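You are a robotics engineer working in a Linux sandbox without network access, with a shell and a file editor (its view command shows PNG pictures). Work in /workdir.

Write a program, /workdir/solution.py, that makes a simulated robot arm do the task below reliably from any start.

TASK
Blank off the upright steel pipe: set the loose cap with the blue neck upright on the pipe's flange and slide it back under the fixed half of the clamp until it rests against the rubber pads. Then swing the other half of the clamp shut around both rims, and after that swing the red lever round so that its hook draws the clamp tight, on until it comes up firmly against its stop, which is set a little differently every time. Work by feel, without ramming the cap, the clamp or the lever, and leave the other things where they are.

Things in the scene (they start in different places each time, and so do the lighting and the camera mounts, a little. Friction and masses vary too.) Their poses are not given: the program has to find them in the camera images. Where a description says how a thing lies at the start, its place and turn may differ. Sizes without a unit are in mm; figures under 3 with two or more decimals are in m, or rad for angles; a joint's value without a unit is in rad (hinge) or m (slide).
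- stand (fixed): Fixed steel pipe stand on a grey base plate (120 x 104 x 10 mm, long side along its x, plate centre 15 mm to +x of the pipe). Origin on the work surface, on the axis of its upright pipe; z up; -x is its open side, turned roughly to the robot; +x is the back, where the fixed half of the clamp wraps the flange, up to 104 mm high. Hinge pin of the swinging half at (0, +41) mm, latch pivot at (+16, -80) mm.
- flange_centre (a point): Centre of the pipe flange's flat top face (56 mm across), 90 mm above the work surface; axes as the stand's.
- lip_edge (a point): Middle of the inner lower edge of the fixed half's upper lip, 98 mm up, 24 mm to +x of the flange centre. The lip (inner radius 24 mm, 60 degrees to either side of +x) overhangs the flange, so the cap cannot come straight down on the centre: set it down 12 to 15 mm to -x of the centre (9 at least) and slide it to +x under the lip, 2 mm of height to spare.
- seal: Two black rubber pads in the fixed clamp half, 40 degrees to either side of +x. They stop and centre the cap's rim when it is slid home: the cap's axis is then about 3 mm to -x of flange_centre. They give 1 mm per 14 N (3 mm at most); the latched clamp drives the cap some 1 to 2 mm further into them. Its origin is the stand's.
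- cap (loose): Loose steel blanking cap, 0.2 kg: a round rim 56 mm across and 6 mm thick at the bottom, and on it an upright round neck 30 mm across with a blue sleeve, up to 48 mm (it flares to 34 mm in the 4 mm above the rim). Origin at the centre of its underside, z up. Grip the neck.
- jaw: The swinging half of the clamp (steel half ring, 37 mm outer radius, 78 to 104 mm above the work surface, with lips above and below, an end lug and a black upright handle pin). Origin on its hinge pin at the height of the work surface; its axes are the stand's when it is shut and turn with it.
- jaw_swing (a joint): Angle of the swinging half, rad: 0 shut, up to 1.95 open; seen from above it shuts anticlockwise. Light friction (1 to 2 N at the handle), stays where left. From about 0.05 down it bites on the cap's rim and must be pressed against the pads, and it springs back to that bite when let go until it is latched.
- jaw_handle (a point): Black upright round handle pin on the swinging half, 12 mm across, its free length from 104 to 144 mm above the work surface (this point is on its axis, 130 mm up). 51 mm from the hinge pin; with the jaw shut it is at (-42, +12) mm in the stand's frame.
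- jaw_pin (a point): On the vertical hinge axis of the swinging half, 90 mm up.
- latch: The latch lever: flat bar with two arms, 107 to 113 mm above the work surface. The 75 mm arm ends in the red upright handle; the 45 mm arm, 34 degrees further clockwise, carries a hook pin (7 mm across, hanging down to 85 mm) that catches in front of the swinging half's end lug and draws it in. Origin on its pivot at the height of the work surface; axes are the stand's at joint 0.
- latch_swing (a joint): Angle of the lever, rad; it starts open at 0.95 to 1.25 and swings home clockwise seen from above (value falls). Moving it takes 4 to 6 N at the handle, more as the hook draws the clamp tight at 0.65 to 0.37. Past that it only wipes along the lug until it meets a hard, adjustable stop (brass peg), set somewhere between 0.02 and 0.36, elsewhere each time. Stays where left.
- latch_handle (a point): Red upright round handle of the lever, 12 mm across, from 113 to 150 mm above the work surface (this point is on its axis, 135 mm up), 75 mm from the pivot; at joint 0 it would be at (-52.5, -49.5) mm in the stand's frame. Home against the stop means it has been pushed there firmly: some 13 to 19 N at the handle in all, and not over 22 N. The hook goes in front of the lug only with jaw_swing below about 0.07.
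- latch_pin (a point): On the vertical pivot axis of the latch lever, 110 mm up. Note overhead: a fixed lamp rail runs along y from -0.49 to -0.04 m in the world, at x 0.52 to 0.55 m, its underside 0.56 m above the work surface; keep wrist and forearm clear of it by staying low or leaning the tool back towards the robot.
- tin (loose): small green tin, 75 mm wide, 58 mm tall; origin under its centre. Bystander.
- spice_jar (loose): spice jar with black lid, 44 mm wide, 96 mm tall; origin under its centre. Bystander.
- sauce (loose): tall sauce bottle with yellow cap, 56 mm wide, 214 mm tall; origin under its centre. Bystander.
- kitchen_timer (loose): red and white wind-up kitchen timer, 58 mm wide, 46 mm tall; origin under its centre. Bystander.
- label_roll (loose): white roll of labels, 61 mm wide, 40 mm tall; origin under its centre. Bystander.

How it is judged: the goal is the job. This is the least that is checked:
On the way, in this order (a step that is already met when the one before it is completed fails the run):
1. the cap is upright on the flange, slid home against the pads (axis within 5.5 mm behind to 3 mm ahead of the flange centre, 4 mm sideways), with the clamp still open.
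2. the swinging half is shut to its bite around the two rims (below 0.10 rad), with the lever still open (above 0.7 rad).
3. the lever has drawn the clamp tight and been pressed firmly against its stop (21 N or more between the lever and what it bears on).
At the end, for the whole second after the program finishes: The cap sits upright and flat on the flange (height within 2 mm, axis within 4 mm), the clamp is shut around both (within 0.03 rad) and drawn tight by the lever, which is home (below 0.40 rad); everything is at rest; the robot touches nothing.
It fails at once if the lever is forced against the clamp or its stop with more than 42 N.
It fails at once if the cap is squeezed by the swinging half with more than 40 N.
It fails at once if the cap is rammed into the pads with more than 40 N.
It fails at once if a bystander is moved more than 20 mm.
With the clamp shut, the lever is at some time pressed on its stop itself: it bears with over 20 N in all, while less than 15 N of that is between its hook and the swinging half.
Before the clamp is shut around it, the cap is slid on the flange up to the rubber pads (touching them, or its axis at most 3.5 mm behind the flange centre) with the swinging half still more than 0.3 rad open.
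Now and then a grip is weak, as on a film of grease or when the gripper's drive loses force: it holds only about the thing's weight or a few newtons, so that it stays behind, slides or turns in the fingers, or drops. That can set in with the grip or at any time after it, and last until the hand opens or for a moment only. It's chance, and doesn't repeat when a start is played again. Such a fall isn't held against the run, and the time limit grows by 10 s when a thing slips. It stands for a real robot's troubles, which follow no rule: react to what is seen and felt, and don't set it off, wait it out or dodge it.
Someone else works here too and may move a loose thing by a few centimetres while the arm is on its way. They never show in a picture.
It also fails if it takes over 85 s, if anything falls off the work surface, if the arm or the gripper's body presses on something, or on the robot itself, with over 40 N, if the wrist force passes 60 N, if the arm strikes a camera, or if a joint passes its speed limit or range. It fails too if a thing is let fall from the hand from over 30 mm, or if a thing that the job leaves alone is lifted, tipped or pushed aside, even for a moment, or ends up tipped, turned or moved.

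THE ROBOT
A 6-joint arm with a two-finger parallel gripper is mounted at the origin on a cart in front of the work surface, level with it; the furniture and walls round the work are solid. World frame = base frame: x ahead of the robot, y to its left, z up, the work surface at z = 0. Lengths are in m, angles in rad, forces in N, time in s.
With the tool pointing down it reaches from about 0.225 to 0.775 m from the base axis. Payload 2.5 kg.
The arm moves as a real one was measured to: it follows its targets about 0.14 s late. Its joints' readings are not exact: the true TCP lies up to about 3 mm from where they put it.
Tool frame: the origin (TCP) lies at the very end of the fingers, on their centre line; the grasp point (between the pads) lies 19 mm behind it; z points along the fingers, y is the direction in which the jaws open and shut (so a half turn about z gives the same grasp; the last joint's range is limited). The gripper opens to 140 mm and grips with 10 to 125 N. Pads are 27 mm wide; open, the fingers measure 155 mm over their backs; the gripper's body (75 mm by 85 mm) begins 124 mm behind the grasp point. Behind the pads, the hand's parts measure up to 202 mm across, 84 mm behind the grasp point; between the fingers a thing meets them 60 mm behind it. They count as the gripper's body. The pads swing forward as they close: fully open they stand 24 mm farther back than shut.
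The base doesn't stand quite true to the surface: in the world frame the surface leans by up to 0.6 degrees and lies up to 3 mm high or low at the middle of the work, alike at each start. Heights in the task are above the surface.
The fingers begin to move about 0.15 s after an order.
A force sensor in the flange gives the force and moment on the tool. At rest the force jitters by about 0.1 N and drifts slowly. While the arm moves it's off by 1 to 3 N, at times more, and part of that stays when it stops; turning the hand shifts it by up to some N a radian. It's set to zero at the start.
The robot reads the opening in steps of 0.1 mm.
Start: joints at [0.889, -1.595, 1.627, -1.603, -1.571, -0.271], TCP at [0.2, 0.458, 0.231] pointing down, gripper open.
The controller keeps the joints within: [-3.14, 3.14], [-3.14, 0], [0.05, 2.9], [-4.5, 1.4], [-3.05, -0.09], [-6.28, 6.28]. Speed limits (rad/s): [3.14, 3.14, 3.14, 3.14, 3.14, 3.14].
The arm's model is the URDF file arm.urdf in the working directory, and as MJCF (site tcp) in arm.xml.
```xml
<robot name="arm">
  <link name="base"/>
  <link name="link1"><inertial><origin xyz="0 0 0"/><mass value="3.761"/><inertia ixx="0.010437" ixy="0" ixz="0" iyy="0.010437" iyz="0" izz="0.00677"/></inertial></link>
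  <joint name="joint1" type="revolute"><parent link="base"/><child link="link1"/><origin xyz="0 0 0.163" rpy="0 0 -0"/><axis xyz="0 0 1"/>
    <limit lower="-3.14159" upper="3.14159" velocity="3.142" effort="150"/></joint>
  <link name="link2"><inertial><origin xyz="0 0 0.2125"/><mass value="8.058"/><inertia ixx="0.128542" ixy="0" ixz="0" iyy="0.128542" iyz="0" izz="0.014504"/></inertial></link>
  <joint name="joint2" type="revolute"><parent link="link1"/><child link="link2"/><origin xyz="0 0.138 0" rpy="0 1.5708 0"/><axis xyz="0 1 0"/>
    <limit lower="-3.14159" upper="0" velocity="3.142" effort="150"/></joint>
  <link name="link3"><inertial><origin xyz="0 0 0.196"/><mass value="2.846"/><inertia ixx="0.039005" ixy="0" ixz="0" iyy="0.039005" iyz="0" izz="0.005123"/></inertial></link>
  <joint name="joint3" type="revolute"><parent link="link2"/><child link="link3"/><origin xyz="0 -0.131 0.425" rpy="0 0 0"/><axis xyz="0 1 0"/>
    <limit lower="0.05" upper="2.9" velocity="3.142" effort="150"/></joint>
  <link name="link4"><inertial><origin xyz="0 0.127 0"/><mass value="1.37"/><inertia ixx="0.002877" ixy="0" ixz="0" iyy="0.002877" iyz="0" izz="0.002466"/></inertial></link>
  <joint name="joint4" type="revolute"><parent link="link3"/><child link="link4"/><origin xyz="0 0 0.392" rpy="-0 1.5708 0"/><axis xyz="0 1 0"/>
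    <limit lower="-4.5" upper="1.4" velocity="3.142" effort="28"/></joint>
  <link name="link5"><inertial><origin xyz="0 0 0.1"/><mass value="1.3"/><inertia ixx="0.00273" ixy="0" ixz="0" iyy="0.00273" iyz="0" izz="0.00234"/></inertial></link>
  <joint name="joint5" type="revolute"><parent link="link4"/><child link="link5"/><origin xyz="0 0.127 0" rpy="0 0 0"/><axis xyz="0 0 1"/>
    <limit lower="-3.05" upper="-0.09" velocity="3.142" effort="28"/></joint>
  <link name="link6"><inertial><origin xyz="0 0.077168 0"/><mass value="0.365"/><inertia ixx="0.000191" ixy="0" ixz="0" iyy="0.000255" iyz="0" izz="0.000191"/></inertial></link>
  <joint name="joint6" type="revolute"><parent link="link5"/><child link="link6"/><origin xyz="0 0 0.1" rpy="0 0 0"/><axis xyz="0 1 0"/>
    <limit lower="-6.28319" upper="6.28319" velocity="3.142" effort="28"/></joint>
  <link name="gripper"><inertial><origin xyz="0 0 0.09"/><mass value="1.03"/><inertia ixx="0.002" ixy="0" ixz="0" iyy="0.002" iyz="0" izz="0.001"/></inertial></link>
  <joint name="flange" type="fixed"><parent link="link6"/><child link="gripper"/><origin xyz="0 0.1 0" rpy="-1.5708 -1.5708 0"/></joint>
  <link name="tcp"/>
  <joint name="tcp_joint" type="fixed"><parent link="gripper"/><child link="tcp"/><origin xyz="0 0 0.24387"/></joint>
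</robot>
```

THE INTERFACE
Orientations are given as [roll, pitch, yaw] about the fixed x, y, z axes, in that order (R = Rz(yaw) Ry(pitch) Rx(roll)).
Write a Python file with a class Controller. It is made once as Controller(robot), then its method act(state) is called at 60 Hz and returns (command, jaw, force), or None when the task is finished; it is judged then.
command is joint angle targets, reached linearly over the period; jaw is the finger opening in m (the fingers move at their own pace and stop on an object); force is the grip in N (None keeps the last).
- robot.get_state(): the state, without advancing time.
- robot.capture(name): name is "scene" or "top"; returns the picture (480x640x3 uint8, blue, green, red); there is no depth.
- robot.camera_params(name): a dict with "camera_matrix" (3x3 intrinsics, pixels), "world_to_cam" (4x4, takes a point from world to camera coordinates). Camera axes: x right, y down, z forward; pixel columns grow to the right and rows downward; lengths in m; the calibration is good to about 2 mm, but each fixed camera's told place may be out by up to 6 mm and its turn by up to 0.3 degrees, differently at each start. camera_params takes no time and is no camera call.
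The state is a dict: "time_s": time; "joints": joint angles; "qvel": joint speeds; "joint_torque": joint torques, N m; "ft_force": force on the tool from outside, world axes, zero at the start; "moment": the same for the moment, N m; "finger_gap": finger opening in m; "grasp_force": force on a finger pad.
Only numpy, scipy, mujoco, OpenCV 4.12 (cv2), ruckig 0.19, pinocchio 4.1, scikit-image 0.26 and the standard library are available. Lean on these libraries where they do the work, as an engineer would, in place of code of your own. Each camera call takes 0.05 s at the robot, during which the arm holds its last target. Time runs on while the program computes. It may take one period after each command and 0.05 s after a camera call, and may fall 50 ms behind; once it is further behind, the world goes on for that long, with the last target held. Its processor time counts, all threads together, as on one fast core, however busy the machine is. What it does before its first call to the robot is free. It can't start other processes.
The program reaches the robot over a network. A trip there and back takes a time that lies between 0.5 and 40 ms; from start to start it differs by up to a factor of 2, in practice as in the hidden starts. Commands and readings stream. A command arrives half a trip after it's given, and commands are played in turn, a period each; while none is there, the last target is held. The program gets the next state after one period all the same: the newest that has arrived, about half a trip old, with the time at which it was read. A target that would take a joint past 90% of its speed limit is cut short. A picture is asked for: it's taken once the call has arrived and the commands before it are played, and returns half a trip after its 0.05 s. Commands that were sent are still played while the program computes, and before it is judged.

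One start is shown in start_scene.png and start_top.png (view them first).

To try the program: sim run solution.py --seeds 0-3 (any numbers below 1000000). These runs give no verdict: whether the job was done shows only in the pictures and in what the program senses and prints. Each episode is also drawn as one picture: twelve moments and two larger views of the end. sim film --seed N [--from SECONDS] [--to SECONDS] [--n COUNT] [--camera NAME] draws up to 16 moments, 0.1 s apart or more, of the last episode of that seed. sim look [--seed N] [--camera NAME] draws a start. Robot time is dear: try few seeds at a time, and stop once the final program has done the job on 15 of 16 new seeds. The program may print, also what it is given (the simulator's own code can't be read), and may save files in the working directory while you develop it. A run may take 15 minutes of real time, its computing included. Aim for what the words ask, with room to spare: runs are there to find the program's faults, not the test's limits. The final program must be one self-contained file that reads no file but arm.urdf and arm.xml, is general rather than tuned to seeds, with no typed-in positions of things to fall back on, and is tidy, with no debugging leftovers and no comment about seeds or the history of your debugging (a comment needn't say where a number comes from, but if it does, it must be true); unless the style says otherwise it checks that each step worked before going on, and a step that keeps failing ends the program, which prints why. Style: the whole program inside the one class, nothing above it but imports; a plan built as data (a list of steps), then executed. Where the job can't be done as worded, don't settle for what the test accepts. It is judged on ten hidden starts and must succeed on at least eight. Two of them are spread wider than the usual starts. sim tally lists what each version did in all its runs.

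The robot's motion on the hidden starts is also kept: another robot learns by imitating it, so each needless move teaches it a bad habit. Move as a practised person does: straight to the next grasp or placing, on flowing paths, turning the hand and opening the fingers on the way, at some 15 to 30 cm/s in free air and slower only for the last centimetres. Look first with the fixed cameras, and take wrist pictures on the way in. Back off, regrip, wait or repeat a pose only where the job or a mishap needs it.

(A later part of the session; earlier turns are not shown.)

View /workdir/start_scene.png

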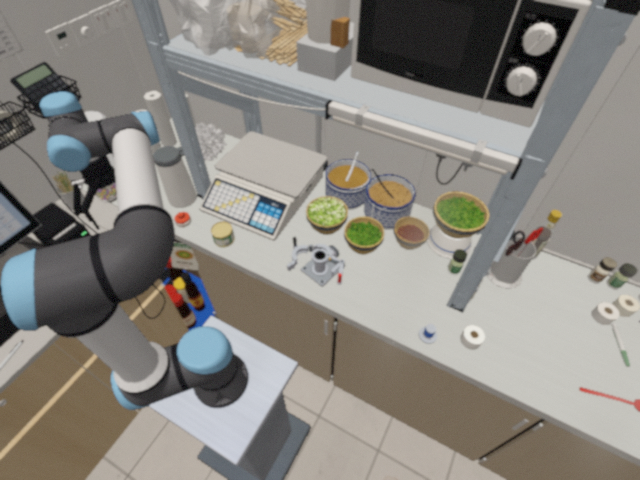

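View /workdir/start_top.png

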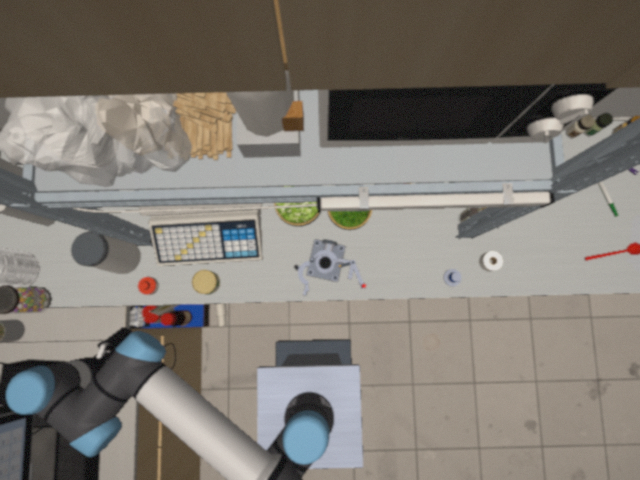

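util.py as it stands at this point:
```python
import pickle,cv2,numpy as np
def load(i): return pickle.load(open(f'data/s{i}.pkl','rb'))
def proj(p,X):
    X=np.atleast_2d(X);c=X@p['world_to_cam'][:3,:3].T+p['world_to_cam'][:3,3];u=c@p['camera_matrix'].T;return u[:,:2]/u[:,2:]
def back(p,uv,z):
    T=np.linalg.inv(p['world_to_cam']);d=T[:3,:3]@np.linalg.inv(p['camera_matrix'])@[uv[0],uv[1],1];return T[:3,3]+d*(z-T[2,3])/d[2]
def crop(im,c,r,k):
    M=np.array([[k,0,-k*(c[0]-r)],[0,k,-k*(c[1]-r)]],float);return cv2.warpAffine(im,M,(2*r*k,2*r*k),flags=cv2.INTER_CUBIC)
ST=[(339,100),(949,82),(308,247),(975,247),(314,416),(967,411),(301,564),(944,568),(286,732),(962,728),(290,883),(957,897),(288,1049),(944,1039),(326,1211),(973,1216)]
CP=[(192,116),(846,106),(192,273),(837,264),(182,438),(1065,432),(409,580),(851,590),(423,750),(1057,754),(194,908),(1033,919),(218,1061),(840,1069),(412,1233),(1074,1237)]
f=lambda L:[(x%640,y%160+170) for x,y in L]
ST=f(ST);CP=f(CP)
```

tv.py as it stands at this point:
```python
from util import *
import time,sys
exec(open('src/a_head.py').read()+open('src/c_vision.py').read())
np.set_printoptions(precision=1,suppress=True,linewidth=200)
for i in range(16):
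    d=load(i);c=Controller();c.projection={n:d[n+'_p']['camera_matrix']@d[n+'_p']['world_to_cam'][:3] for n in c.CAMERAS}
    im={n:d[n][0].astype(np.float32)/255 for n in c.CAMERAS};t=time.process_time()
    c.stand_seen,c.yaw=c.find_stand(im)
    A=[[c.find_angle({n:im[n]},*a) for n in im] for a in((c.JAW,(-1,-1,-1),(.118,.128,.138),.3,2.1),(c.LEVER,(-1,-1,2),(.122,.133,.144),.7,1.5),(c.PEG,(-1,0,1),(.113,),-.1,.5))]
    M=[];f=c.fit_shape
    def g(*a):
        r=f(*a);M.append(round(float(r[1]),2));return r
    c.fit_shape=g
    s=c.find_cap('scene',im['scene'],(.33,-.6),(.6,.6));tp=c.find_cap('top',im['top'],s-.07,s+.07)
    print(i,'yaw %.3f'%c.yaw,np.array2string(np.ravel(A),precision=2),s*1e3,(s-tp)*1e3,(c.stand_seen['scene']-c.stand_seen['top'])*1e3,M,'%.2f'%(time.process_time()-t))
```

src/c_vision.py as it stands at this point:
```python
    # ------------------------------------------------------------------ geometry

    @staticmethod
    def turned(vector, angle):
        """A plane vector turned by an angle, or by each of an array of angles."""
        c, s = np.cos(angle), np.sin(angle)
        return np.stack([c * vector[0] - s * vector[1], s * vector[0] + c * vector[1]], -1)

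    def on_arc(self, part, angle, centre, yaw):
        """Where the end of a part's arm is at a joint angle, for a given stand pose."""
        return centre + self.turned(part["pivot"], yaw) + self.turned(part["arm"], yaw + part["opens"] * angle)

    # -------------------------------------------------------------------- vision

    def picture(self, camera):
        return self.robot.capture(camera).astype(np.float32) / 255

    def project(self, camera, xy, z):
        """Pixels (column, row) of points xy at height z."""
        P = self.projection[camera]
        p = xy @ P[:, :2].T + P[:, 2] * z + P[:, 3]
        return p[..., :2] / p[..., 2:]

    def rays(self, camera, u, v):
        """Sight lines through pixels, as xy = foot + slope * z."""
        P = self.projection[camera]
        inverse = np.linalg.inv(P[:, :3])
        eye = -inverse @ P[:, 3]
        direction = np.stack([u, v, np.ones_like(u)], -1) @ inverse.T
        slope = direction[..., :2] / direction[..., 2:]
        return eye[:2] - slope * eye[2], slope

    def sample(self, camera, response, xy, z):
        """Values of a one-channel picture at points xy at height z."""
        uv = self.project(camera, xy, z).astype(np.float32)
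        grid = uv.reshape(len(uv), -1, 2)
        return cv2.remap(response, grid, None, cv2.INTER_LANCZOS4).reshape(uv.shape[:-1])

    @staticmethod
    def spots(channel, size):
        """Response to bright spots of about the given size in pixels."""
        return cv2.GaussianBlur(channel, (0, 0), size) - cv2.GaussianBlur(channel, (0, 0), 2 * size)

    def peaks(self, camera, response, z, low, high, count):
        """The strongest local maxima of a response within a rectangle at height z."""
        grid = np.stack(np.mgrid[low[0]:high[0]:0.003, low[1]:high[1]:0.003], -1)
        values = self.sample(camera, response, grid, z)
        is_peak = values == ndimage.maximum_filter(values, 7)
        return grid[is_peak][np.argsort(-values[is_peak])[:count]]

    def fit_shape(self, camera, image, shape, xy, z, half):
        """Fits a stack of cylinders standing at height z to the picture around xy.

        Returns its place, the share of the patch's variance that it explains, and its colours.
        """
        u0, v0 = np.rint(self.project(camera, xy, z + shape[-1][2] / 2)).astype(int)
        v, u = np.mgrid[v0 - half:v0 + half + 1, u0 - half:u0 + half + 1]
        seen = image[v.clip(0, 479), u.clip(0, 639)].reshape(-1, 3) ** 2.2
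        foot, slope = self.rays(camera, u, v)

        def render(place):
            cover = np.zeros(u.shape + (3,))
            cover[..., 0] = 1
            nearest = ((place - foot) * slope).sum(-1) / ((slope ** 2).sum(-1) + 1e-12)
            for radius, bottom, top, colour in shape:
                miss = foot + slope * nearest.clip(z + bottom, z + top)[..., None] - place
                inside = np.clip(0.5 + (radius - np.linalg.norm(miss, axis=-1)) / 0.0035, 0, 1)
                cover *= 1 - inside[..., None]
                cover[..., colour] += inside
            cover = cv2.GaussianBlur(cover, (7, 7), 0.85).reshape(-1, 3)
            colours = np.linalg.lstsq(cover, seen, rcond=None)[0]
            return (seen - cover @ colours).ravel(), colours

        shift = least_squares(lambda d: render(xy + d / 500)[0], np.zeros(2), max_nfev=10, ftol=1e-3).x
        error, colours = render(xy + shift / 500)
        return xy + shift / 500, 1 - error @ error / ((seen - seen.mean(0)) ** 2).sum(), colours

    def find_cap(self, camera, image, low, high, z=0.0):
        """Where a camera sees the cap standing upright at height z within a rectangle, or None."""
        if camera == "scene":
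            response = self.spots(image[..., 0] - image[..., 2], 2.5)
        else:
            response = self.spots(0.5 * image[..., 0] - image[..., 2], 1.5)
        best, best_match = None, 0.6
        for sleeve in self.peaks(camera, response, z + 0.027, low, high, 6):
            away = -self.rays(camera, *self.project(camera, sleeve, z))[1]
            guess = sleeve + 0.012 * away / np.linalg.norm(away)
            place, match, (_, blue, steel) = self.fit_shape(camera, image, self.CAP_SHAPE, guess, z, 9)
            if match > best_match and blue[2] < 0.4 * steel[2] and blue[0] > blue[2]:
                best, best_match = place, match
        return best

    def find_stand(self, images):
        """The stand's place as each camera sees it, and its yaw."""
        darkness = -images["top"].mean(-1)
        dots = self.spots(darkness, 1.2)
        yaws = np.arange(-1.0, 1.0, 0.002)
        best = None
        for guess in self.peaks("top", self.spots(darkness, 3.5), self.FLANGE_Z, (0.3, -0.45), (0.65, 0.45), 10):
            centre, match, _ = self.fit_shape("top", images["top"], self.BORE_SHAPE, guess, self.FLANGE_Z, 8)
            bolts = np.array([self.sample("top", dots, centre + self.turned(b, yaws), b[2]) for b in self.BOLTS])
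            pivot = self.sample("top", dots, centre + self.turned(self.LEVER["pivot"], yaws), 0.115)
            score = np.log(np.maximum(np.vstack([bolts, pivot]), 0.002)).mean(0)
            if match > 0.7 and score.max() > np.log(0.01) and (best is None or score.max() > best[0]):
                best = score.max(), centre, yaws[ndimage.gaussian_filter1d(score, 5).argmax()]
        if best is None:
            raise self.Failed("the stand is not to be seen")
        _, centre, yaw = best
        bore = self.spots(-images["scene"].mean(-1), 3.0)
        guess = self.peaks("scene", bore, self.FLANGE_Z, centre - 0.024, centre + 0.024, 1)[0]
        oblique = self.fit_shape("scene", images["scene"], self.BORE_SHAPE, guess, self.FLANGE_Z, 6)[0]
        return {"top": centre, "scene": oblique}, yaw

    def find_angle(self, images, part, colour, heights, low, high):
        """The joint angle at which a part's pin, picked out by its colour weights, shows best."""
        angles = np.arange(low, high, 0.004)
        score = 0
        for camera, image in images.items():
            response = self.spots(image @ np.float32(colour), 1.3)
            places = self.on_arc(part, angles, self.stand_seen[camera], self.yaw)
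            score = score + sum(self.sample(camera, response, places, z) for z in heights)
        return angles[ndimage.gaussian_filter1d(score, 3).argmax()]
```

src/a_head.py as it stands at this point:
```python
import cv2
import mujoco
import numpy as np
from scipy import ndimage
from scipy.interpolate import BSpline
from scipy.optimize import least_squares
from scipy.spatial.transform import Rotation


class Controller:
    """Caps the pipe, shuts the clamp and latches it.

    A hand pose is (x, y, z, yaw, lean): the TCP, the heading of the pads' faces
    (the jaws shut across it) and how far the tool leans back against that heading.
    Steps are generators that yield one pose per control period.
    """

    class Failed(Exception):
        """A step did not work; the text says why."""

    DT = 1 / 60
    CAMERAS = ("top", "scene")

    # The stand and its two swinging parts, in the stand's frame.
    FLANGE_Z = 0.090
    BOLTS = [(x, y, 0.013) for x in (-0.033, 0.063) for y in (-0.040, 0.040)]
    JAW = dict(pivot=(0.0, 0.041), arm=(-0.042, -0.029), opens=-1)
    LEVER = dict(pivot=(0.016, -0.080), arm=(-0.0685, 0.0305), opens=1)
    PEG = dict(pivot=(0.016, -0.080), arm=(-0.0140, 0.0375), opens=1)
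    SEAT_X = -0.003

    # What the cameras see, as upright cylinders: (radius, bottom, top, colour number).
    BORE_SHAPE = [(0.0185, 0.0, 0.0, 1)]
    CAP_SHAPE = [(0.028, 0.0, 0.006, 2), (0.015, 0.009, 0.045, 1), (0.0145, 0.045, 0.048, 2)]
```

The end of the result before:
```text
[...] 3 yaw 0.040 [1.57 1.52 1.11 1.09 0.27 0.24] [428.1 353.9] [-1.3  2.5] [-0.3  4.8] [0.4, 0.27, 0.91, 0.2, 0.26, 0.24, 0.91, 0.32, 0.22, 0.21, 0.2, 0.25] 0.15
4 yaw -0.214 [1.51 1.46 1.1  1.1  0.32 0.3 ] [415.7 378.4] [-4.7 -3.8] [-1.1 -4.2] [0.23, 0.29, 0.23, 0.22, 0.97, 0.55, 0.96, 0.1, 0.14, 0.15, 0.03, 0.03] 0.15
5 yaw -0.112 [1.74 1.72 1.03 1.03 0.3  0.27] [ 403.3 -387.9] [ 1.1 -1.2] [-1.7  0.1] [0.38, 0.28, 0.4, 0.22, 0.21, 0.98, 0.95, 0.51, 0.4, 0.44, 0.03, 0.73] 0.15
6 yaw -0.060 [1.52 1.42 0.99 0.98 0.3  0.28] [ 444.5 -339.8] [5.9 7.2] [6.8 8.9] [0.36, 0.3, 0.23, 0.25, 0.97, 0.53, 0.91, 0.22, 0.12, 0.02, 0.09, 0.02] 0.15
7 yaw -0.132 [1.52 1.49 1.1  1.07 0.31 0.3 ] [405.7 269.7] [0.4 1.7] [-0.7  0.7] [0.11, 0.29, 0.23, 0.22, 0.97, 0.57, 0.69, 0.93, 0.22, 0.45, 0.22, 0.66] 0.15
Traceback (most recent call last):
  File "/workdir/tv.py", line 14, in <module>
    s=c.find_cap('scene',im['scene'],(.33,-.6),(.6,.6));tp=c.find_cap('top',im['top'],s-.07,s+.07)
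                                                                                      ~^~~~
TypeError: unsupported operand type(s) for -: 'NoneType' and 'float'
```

```bash
cd /workdir; python3 - <<'E'
s=open('src/c_vision.py').read()
s=s.replace('def find_cap(self, camera, image, low, high, z=0.0):','def find_cap(self, camera, image, low, high, z=0.0, tries=6):').replace('low, high, 6):','low, high, tries):').replace('self.spots(image[..., 0] - image[..., 2], 2.5)','self.spots(0.8 * image[..., 0] - image[..., 2], 2.5)').replace('None, 0.6','None, 0.75')
open('src/c_vision.py','w').write(s)
E
sed -i 's/(.6,.6));tp/(.6,.6),tries=24);tp/; s/,M,/,sorted(M)[-4:],/' tv.py; OMP_NUM_THREADS=1 python3 tv.py
python3 - <<'E'
import mujoco,numpy as np
m=mujoco.MjModel.from_xml_path('arm.xml');d=mujoco.MjData(m);d.qpos[:]=[0.889, -1.595, 1.627, -1.603, -1.571, -0.271];mujoco.mj_kinematics(m,d);print(d.site_xmat.reshape(3,3).round(3),d.site_xpos)
E
```

```text
0 yaw -0.244 [1.45 1.42 1.26 1.25 0.32 0.32] [401.8 369.2] [-5.5  1.5] [-5.7 -0.2] [0.79, 0.84, 0.91, 0.97] 0.30
1 yaw 0.226 [1.66 1.61 1.12 1.11 0.1  0.13] [415.6 304.8] [ 5.4 -5.6] [ 6.5 -6.1] [0.79, 0.83, 0.94, 0.97] 0.31
2 yaw -0.202 [1.8  1.76 1.09 1.08 0.24 0.24] [401.9 373.8] [-8.1  4. ] [-7.9  5. ] [0.81, 0.86, 0.92, 0.96] 0.26
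3 yaw 0.040 [1.57 1.52 1.11 1.09 0.27 0.24] [428.1 353.9] [-1.3  2.5] [-0.3  4.8] [0.74, 0.85, 0.91, 0.91] 0.25
4 yaw -0.214 [1.51 1.46 1.1  1.1  0.32 0.3 ] [415.7 378.3] [-4.7 -3.9] [-1.1 -4.2] [0.78, 0.87, 0.96, 0.96] 0.25
5 yaw -0.112 [1.74 1.72 1.03 1.03 0.3  0.27] [ 403.2 -387.9] [ 1.  -1.2] [-1.7  0.1] [0.73, 0.77, 0.95, 0.98] 0.27
6 yaw -0.060 [1.52 1.42 0.99 0.98 0.3  0.28] [ 444.5 -339.8] [5.9 7.2] [6.8 8.9] [0.77, 0.83, 0.91, 0.97] 0.32
7 yaw -0.132 [1.52 1.49 1.1  1.07 0.31 0.3 ] [405.7 269.7] [0.4 1.7] [-0.7  0.7] [0.74, 0.83, 0.93, 0.97] 0.26
8 yaw 0.144 [1.3  1.27 1.08 1.07 0.13 0.19] [ 416.  -387.5] [ 5.8 -1.5] [ 4.9 -1.8] [0.78, 0.84, 0.9, 0.97] 0.43
9 yaw 0.132 [1.76 1.7  1.19 1.18 0.18 0.2 ] [ 399.7 -339.6] [-7.9  2.6] [-7.1  3.5] [0.73, 0.85, 0.91, 0.98] 0.32
10 yaw -0.174 [1.4  1.38 1.04 1.03 0.2  0.24] [430.  343.1] [4.9 4.7] [5.  2.9] [0.71, 0.8, 0.95, 0.97] 0.25
11 yaw -0.238 [1.56 1.54 1.03 1.02 0.26 0.26] [ 403.  -273.6] [ 0.8 -0.7] [-0.5 -1. ] [0.76, 0.83, 0.88, 0.96] 0.36
12 yaw -0.162 [1.78 1.79 1.15 1.14 0.29 0.26] [429.2 263.9] [-2.9 -9.1] [-2.2 -8. ] [0.77, 0.83, 0.9, 0.94] 0.24
13 yaw -0.120 [1.83 1.84 0.96 0.95 0.21 0.22] [407.9 344.7] [-7.9 -3.9] [-7.9 -3.4] [0.81, 0.81, 0.93, 0.98] 0.41
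14 yaw 0.184 [1.22 1.23 1.01 1.   0.29 0.31] [ 412.4 -324.8] [1.2 0.6] [2.5 0.8] [0.81, 0.84, 0.92, 0.98] 0.45
15 yaw -0.230 [1.69 1.68 1.08 1.06 0.2  0.21] [ 386.3 -399.1] [-5.8 -4.8] [-4.9 -6. ] [0.73, 0.82, 0.94, 0.98] 0.42
[[ 0.399  0.917  0.   ]
 [ 0.917 -0.399  0.   ]
 [ 0.     0.    -1.   ]] [[0.19950005 0.45832187 0.23148191]]
```

```bash
cd /workdir; sed -i 's/^import numpy as np/import numpy as np\nimport ruckig/' src/a_head.py
cat > src/d_motion.py <<'E'
    # -------------------------------------------------------------------- motion

    def forward(self, joints):
        self.data.qpos[:] = joints
        mujoco.mj_kinematics(self.model, self.data)
        return self.data.site_xpos[0].copy(), self.data.site_xmat[0].reshape(3, 3).copy()

    def pose_of(self, joints):
        position, R = self.forward(joints)
        return np.r_[position, np.arctan2(R[0, 1], -R[1, 1]), np.arctan2(R[2, 0], -R[2, 2])]

    def inverse(self, pose, joints):
        """Joint angles for a pose, by Newton steps from nearby ones."""
        wanted = Rotation.from_euler("xyz", [np.pi, -pose[4], pose[3]]).as_matrix()
        jacobian = np.zeros((6, 6))
        for _ in range(3):
            position, R = self.forward(joints)
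            mujoco.mj_comPos(self.model, self.data)
            mujoco.mj_jacSite(self.model, self.data, jacobian[:3], jacobian[3:], 0)
            error = np.r_[pose[:3] - position, Rotation.from_matrix(wanted @ R.T).as_rotvec()]
            joints = joints + np.linalg.solve(jacobian, error)
        return joints

    def move(self, *poses, speed=0.28, end_speed=0.0):
        """One flowing move to the last pose, rounding off the corners at the others."""
        points = np.array([self.pose, *poses])
        degree = min(3, len(poses))
        knots = np.r_[np.zeros(degree), np.linspace(0, 1, len(points) - degree + 1), np.ones(degree)]
        path = BSpline(knots, points, degree)
        u = np.linspace(0, 1, 400)
        pieces = np.linalg.norm(np.diff(path(u), axis=0) * [1, 1, 1, 0.15, 0.2], axis=1)
        distance = np.r_[0, pieces.cumsum()]
        limits, timing = ruckig.InputParameter(1), ruckig.Trajectory(1)
        limits.target_position, limits.target_velocity = [distance[-1]], [end_speed]
        limits.max_velocity, limits.max_acceleration, limits.max_jerk = [speed], [0.8], [6.0]
        ruckig.Ruckig(1).calculate(limits, timing)
        for t in np.linspace(0, timing.duration, int(timing.duration / self.DT) + 2)[1:]:
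            yield path(np.interp(timing.at_time(t)[0][0], distance, u))

    def hold(self, seconds):
        for _ in range(round(seconds / self.DT)):
            yield self.pose
E
cat > src/x_exp.py <<'E'
    def __init__(s,robot):
        s.model=mujoco.MjModel.from_xml_path('arm.xml');s.data=mujoco.MjData(s.model);s.robot=robot
        s.projection={}
        for n in s.CAMERAS:
            p=robot.camera_params(n);s.projection[n]=p['camera_matrix']@p['world_to_cam'][:3]
        s.state=robot.get_state();s.joints=s.state['joints'];s.pose=s.pose_of(s.joints);s.opening=.14;s.grip=60;s.run=s.go();s.log=[];s.pics=[];s.tag=''
    def snap(s,tag):
        s.pics.append((tag,s.pose.copy(),{n:s.robot.capture(n) for n in s.CAMERAS}))
    def act(s,st):
        s.state=st;p=next(s.run,None)
        if p is None:
            import pickle,time;fn='data/e_%d.pkl'%int(time.time()*1e6);pickle.dump(dict(log=s.log,pics=s.pics,P=s.projection,seen=s.stand_seen,yaw=s.yaw),open(fn,'wb'));print(fn);return None
        s.pose=p;s.joints=s.inverse(p,s.joints);s.log.append((s.tag,p,s.pose_of(st['joints']),st));return s.joints,s.opening,s.grip
    def guard(s,d,v,F,dist):
        f0=s.state['ft_force'].copy();d=np.r_[d,0,0]
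        for i in range(int(dist/v*60)):
            if -(s.state['ft_force']-f0)@d[:3]>F:break
            yield s.pose+d*v/60
        yield from s.hold(.6)
    def go(s):
        im={n:s.picture(n) for n in s.CAMERAS};s.stand_seen,s.yaw=s.find_stand(im)
        c=s.find_cap('scene',im['scene'],(.33,-.6),(.6,.6),tries=24);c=(c+s.find_cap('top',im['top'],c-.05,c+.05))/2
        S=(s.stand_seen['top']+s.stand_seen['scene'])/2;L=.3
        ja=s.find_angle(im,s.JAW,(-1,-1,-1),(.118,.128,.138),.3,2.1);print(c,S,s.yaw,ja)
        s.opening=.075;s.tag='go'
        via=[(.38,.25,.24,.5,L),(.38,c[1],.24,0,L)] if c[1]<0 else []
        yield from s.move(*via,(c[0]-.04,c[1],.085,0,L));yield from s.hold(.2);s.snap('pre')
        yield from s.move((*c,.026,0,L));yield from s.hold(.2);s.snap('at')
        s.opening=0;s.tag='close';yield from s.hold(1);s.snap('closed')
        ex=s.turned((1,0),s.yaw);h=S-.015*ex;s.tag='carry'
        yield from s.move((*c,.21,0,L),(*(c+h)/2,.21,s.yaw/2,L),(*h,.21,s.yaw,L),(*h,.21,s.yaw,L),(*h,.145,s.yaw,L));yield from s.hold(.3);s.snap('hover')
        s.tag='down';yield from s.move((*h,.13,s.yaw,L));yield from s.guard((0,0,-1),.006,3,.03);s.snap('down')
        s.tag='up'
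        for i in range(30): yield s.pose+[0,0,.001/30,0,0]
        yield from s.hold(.4)
        s.tag='slide';yield from s.guard((*ex,0),.005,5,.025);s.snap('seat')
        s.tag='open';s.opening=.045;yield from s.hold(.7)
        s.tag='away';yield from s.move(s.pose+[-.02,0,.06,0,0]);s.opening=0;yield from s.hold(.8);s.snap('away')
E
cat src/a_head.py src/x_exp.py src/c_vision.py src/d_motion.py > exp.py
cat > ren.py <<'E'
import re,os,sys
t=open('o.txt').read();print(t)
for blk in re.split(r'(?m)^seed ',t)[1:]:
    m=re.search(r'data/e_\d+.pkl',blk)
    if m: os.rename(m.group(0),'data/r%s.pkl'%blk.split(':')[0])
E
sim run exp.py --seeds 4-5 --film > o.txt; python3 ren.py; python3 -c "import matplotlib"; ls pics
```

```text
seed 4: ran (19.19 s, 0.17 s of it while the program computed)
  peaks (forces smoothed over 0.04 s; joint_speed as a share of its limit): {'wrist_N': 11.36, 'joint_speed': 0.29}
  printed:
    [0.41801433 0.38025783] [ 0.46741634 -0.03566809] -0.2159999999999993 1.500000000000001
    data/e_1799215183993596.pkl
seed 5: ran (21.43 s, 0.11 s of it while the program computed)
  peaks (forces smoothed over 0.04 s; joint_speed as a share of its limit): {'wrist_N': 10.05, 'joint_speed': 0.33}
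  printed:
    [ 0.40273461 -0.38727926] [ 0.46804236 -0.06813602] -0.11199999999999921 1.7400000000000013
    data/e_1799215184264621.pkl
seed 4 drawn, picture: /workdir/pics/film_18_4.png
seed 5 drawn, picture: /workdir/pics/film_18_5.png
2 run

film_18_4.png
film_18_5.png
look_1.png
Traceback (most recent call last):
  File "<string>", line 1, in <module>
    import matplotlib
ModuleNotFoundError: No module named 'matplotlib'
```

```bash
cd /workdir; cat > pv.py <<'E'
from util import *
import sys
rows=[]
for s in sys.argv[1:]:
    d=pickle.load(open(f'data/r{s}.pkl','rb'))
    for n in('top','scene'):
        r=[]
        for tag,p,im in d['pics']:
            u=d['P'][n]@np.r_[p[:3],1];c=crop(im[n],u[:2]/u[2],45,3);cv2.putText(c,tag,(3,15),0,.5,(0,0,255));r.append(c)
        rows.append(np.hstack(r))
cv2.imwrite('z.png',np.vstack(rows))
E
python3 pv.py 4 5
cat > lg.py <<'E'
import pickle,sys,numpy as np
np.set_printoptions(precision=1,suppress=True,linewidth=200,floatmode='fixed')
d=pickle.load(open(f'data/r{sys.argv[1]}.pkl','rb'));k=int(sys.argv[2])
for i,(t,p,m,st) in enumerate(d['log']):
    if i%k==0 and (t in sys.argv[3:] or (sys.argv[3][0].isdigit() and float(sys.argv[3])<st['time_s']<float(sys.argv[4]))): print(t[:8],'%.2f'%st['time_s'],p[:3]*1e3,(m-p)[:3]*1e3,st['ft_force'],'%.1f %.0f'%(st['finger_gap']*1e3,st['grasp_force']))
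E
python3 lg.py 4 6 close down up slide open
```

View /workdir/z.png

View /workdir/pics/film_18_5.png

```text
close 3.42 [418.0 380.3  26.0] [-0.0 -0.0  0.0] [-0.2  5.8 -1.0] 75.0 0
close 3.52 [418.0 380.3  26.0] [-0.0 -0.1 -0.0] [-0.3  5.9 -0.9] 75.0 0
close 3.62 [418.0 380.3  26.0] [-0.0 -0.0 -0.0] [-0.4  6.0 -1.0] 54.8 0
close 3.73 [418.0 380.3  26.0] [-0.0 -0.0 -0.0] [-0.3  5.9 -0.9] 29.7 0
close 3.83 [418.0 380.3  26.0] [0.3 0.2 0.3] [-0.3  6.7  1.7] 25.5 61
close 3.92 [418.0 380.3  26.0] [0.3 0.1 0.3] [-0.6  6.5  1.7] 25.5 61
close 4.03 [418.0 380.3  26.0] [0.3 0.1 0.4] [-0.6  6.4  1.6] 25.5 61
close 4.12 [418.0 380.3  26.0] [0.3 0.2 0.4] [-0.6  6.6  1.7] 25.5 61
close 4.22 [418.0 380.3  26.0] [0.3 0.1 0.4] [-0.4  6.4  1.7] 25.5 61
close 4.33 [418.0 380.3  26.0] [0.2 0.2 0.3] [-0.4  6.4  1.7] 25.5 61
down 7.64 [452.8 -32.5 144.7] [-0.2  0.1  0.1] [ 0.5  7.3 -3.1] 25.5 60
down 7.74 [452.8 -32.5 140.8] [-0.2  0.0  3.8] [ 0.7  7.0 -3.0] 25.5 60
down 7.84 [452.8 -32.5 134.2] [-0.1  0.0  8.9] [ 0.9  7.1 -2.6] 25.5 60
down 7.94 [452.8 -32.5 130.3] [-0.1  0.0  8.1] [ 0.3  8.3 -3.0] 25.5 60
down 8.04 [452.8 -32.5 129.8] [-0.2  0.0  3.4] [ 0.5  7.2 -3.6] 25.5 60
down 8.14 [452.8 -32.5 129.2] [-0.2  0.1  1.5] [ 0.4  6.6 -3.2] 25.5 60
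down 8.24 [452.8 -32.5 128.6] [-0.2  0.1  0.9] [ 0.8  7.3 -3.2] 25.5 60
down 8.34 [452.8 -32.5 128.0] [-0.2  0.1  0.9] [ 0.2  7.4 -3.2] 25.5 60
down 8.44 [452.8 -32.5 127.4] [-0.2  0.1  0.8] [ 0.3  7.6 -3.0] 25.5 60
down 8.54 [452.8 -32.5 126.8] [-0.2  0.1  0.8] [ 0.1  7.3 -3.2] 25.5 60
down 8.64 [452.8 -32.5 126.2] [-0.2  0.1  0.8] [ 0.7  6.6 -3.3] 25.5 60
down 8.74 [452.8 -32.5 125.6] [-0.2  0.1  0.8] [ 0.5  6.8 -3.5] 25.5 60
down 8.84 [452.8 -32.5 125.0] [-0.2  0.0  0.9] [ 0.3  6.7 -3.3] 25.5 60
down 8.94 [452.8 -32.5 124.4] [-0.2  0.0  0.8] [ 0.5  6.7 -3.3] 25.5 60
down 9.04 [452.8 -32.5 123.8] [-0.2  0.1  0.8] [ 0.1  6.5 -2.8] 25.5 60
down 9.14 [452.8 -32.5 123.2] [-0.2  0.1  0.8] [ 0.7  6.3 -2.6] 25.5 60
down 9.24 [452.8 -32.5 122.6] [-0.2  0.1  0.8] [ 0.7  6.7 -2.7] 25.5 60
down 9.34 [452.8 -32.5 122.0] [-0.2  0.1  0.8] [ 0.3  6.6 -2.6] 25.5 60
down 9.44 [452.8 -32.5 121.4] [-0.2  0.0  0.8] [ 0.4  6.9 -2.7] 25.5 60
down 9.54 [452.8 -32.5 120.8] [-0.2  0.1  0.8] [ 0.0  6.7 -2.3] 25.5 60
down 9.64 [452.8 -32.5 120.2] [-0.2  0.1  0.8] [ 0.6  6.6 -2.4] 25.5 60
down 9.74 [452.8 -32.5 119.6] [-0.2  0.1  0.8] [ 0.5  6.3 -2.7] 25.5 60
down 9.84 [452.8 -32.5 119.0] [-0.2  0.1  0.8] [ 0.6  6.5 -2.8] 25.5 60
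down 9.94 [452.8 -32.5 118.4] [-0.2  0.1  0.8] [ 0.6  6.7 -2.7] 25.5 60
down 10.04 [452.8 -32.5 117.8] [-0.2  0.1  0.8] [-0.1  6.7 -3.3] 25.5 60
down 10.14 [452.8 -32.5 117.2] [-0.2  0.1  0.8] [ 0.5  7.0 -3.0] 25.5 60
down 10.24 [452.8 -32.5 116.6] [-0.2  0.1  0.8] [ 0.4  7.4 -3.1] 25.5 60
down 10.34 [452.8 -32.5 116.0] [-0.2  0.1  0.8] [ 0.1  6.6 -3.0] 25.5 60
down 10.44 [452.8 -32.5 115.8] [ 0.1 -0.1  0.8] [-0.9  7.3  2.4] 25.5 61
down 10.54 [452.8 -32.5 115.8] [ 0.3 -0.1  0.7] [-1.2  7.4  5.4] 25.5 61
down 10.64 [452.8 -32.5 115.8] [ 0.4 -0.1  0.6] [-1.1  7.5  5.8] 25.5 61
down 10.74 [452.8 -32.5 115.8] [ 0.5 -0.2  0.7] [-1.3  7.5  5.8] 25.5 61
down 10.84 [452.8 -32.5 115.8] [ 0.5 -0.2  0.7] [-1.2  7.4  6.0] 25.5 61
down 10.94 [452.8 -32.5 115.8] [ 0.5 -0.2  0.7] [-1.2  7.5  5.9] 25.5 61
up 11.20 [452.8 -32.5 115.9] [ 0.5 -0.2  0.5] [-1.3  7.5  5.7] 25.5 61
up 11.30 [452.8 -32.5 116.1] [ 0.4 -0.2  0.3] [-0.5  7.1  4.4] 25.5 61
up 11.40 [452.8 -32.5 116.3] [ 0.4 -0.2  0.2] [0.7 6.9 2.3] 25.5 61
up 11.50 [452.8 -32.5 116.5] [ 0.3 -0.1  0.0] [0.8 6.8 1.1] 25.5 61
up 11.60 [452.8 -32.5 116.7] [ 0.2 -0.1 -0.2] [ 0.3  6.8 -0.2] 25.5 61
up 11.70 [452.8 -32.5 116.8] [ 0.1 -0.0 -0.2] [ 0.3  7.1 -1.7] 25.5 61
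up 11.80 [452.8 -32.5 116.8] [-0.0  0.0 -0.1] [ 0.4  7.0 -2.0] 25.5 60
up 11.90 [452.8 -32.5 116.8] [-0.1  0.0 -0.2] [ 0.4  6.9 -2.4] 25.5 60
up 12.00 [452.8 -32.5 116.8] [-0.1  0.0 -0.1] [ 0.5  7.0 -2.3] 25.5 60
slide 12.10 [453.1 -32.5 116.8] [-0.4  0.1 -0.1] [ 0.4  7.0 -2.3] 25.5 60
slide 12.20 [453.6 -32.6 116.8] [-0.8  0.2 -0.1] [ 0.2  7.3 -2.0] 25.5 60
slide 12.30 [454.1 -32.7 116.8] [-0.9  0.2 -0.1] [-0.0  7.0 -2.3] 25.5 60
slide 12.40 [454.6 -32.8 116.8] [-1.0  0.2 -0.1] [ 0.2  7.0 -1.8] 25.5 60
slide 12.50 [455.0 -33.0 116.8] [-0.9  0.2 -0.1] [-0.1  7.1 -1.9] 25.5 60
slide 12.60 [455.5 -33.1 116.8] [-1.0  0.2 -0.1] [-0.1  7.5 -2.2] 25.5 60
slide 12.70 [456.0 -33.2 116.8] [-1.0  0.2 -0.1] [-0.2  7.4 -1.7] 25.5 60
slide 12.80 [456.5 -33.3 116.8] [-0.9  0.2 -0.1] [-0.1  6.9 -2.0] 25.5 60
slide 12.90 [457.0 -33.4 116.8] [-1.0  0.2 -0.1] [-0.2  7.1 -1.9] 25.5 60
slide 13.00 [457.5 -33.5 116.8] [-0.9  0.2 -0.1] [-0.2  7.1 -1.7] 25.5 60
slide 13.10 [458.0 -33.6 116.8] [-0.9  0.2 -0.1] [-0.4  7.3 -2.0] 25.5 60
slide 13.20 [458.5 -33.7 116.8] [-0.9  0.2 -0.1] [-0.2  7.4 -1.7] 25.5 60
slide 13.30 [459.0 -33.8 116.8] [-1.0  0.2 -0.1] [-0.3  7.5 -1.4] 25.5 60
slide 13.40 [459.4 -33.9 116.8] [-0.9  0.2 -0.1] [-0.4  7.4 -1.6] 25.5 60
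slide 13.50 [459.9 -34.0 116.8] [-0.9  0.2 -0.1] [-0.6  7.3 -1.9] 25.5 60
slide 13.60 [460.4 -34.1 116.8] [-0.9  0.2 -0.1] [-0.5  7.4 -1.7] 25.5 60
slide 13.70 [460.9 -34.2 116.8] [-0.9  0.2 -0.1] [-0.5  7.7 -1.8] 25.5 60
slide 13.80 [461.4 -34.3 116.8] [-1.0  0.2 -0.1] [-0.2  7.3 -1.8] 25.5 60
slide 13.90 [461.9 -34.5 116.8] [-0.9  0.2 -0.1] [-0.2  7.5 -1.8] 25.5 60
slide 14.00 [462.4 -34.6 116.8] [-0.9  0.2 -0.1] [-0.2  7.5 -1.6] 25.5 60
slide 14.10 [462.9 -34.7 116.8] [-0.9  0.2 -0.1] [-0.1  7.4 -1.7] 25.5 60
slide 14.20 [463.3 -34.8 116.8] [-0.9  0.2 -0.1] [-0.3  6.8 -1.5] 25.5 60
slide 14.30 [463.8 -34.9 116.8] [-0.9  0.2 -0.0] [-0.4  7.3 -2.0] 25.5 60
slide 14.40 [464.3 -35.0 116.8] [-0.9  0.2 -0.0] [-0.0  7.1 -1.8] 25.5 60
slide 14.50 [464.8 -35.1 116.8] [-0.9  0.2 -0.0] [-0.4  7.1 -1.2] 25.5 60
slide 14.60 [465.3 -35.2 116.8] [-0.9  0.2 -0.1] [-1.3  7.2 -0.6] 25.5 61
slide 14.70 [465.8 -35.3 116.8] [-1.0  0.2 -0.0] [-3.8  7.6  1.4] 25.5 61
slide 14.80 [466.0 -35.3 116.8] [-0.7  0.0 -0.0] [-6.1  7.4  4.3] 25.5 61
slide 14.90 [466.0 -35.3 116.8] [-0.4 -0.1  0.1] [-7.9  7.9  5.6] 25.5 61
slide 15.00 [466.0 -35.3 116.8] [-0.3 -0.1  0.1] [-8.6  7.8  6.2] 25.5 61
slide 15.10 [466.0 -35.3 116.8] [-0.2 -0.1  0.1] [-8.5  7.7  6.1] 25.5 61
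slide 15.20 [466.0 -35.3 116.8] [-0.3 -0.1  0.1] [-8.5  7.6  6.2] 25.5 61
slide 15.30 [466.0 -35.3 116.8] [-0.3 -0.1  0.1] [-8.5  8.0  5.9] 25.5 61
open 15.56 [466.0 -35.3 116.8] [-0.2 -0.0  0.1] [-8.4  7.8  6.0] 25.5 61
open 15.66 [466.0 -35.3 116.8] [-0.2 -0.1  0.1] [-8.4  7.8  6.0] 25.5 61
open 15.76 [466.0 -35.3 116.8] [-0.0  0.0  0.0] [ 0.3  7.2 -1.2] 41.6 0
open 15.86 [466.0 -35.3 116.8] [ 0.0 -0.0  0.0] [-0.1  6.9 -1.0] 45.0 0
open 15.96 [466.0 -35.3 116.8] [-0.0  0.0 -0.0] [ 0.1  7.1 -1.2] 45.0 0
open 16.06 [466.0 -35.3 116.8] [-0.0  0.0 -0.0] [-0.0  6.9 -1.0] 45.0 0
open 16.16 [466.0 -35.3 116.8] [-0.0  0.0 -0.0] [ 0.1  7.1 -1.2] 45.0 0
```

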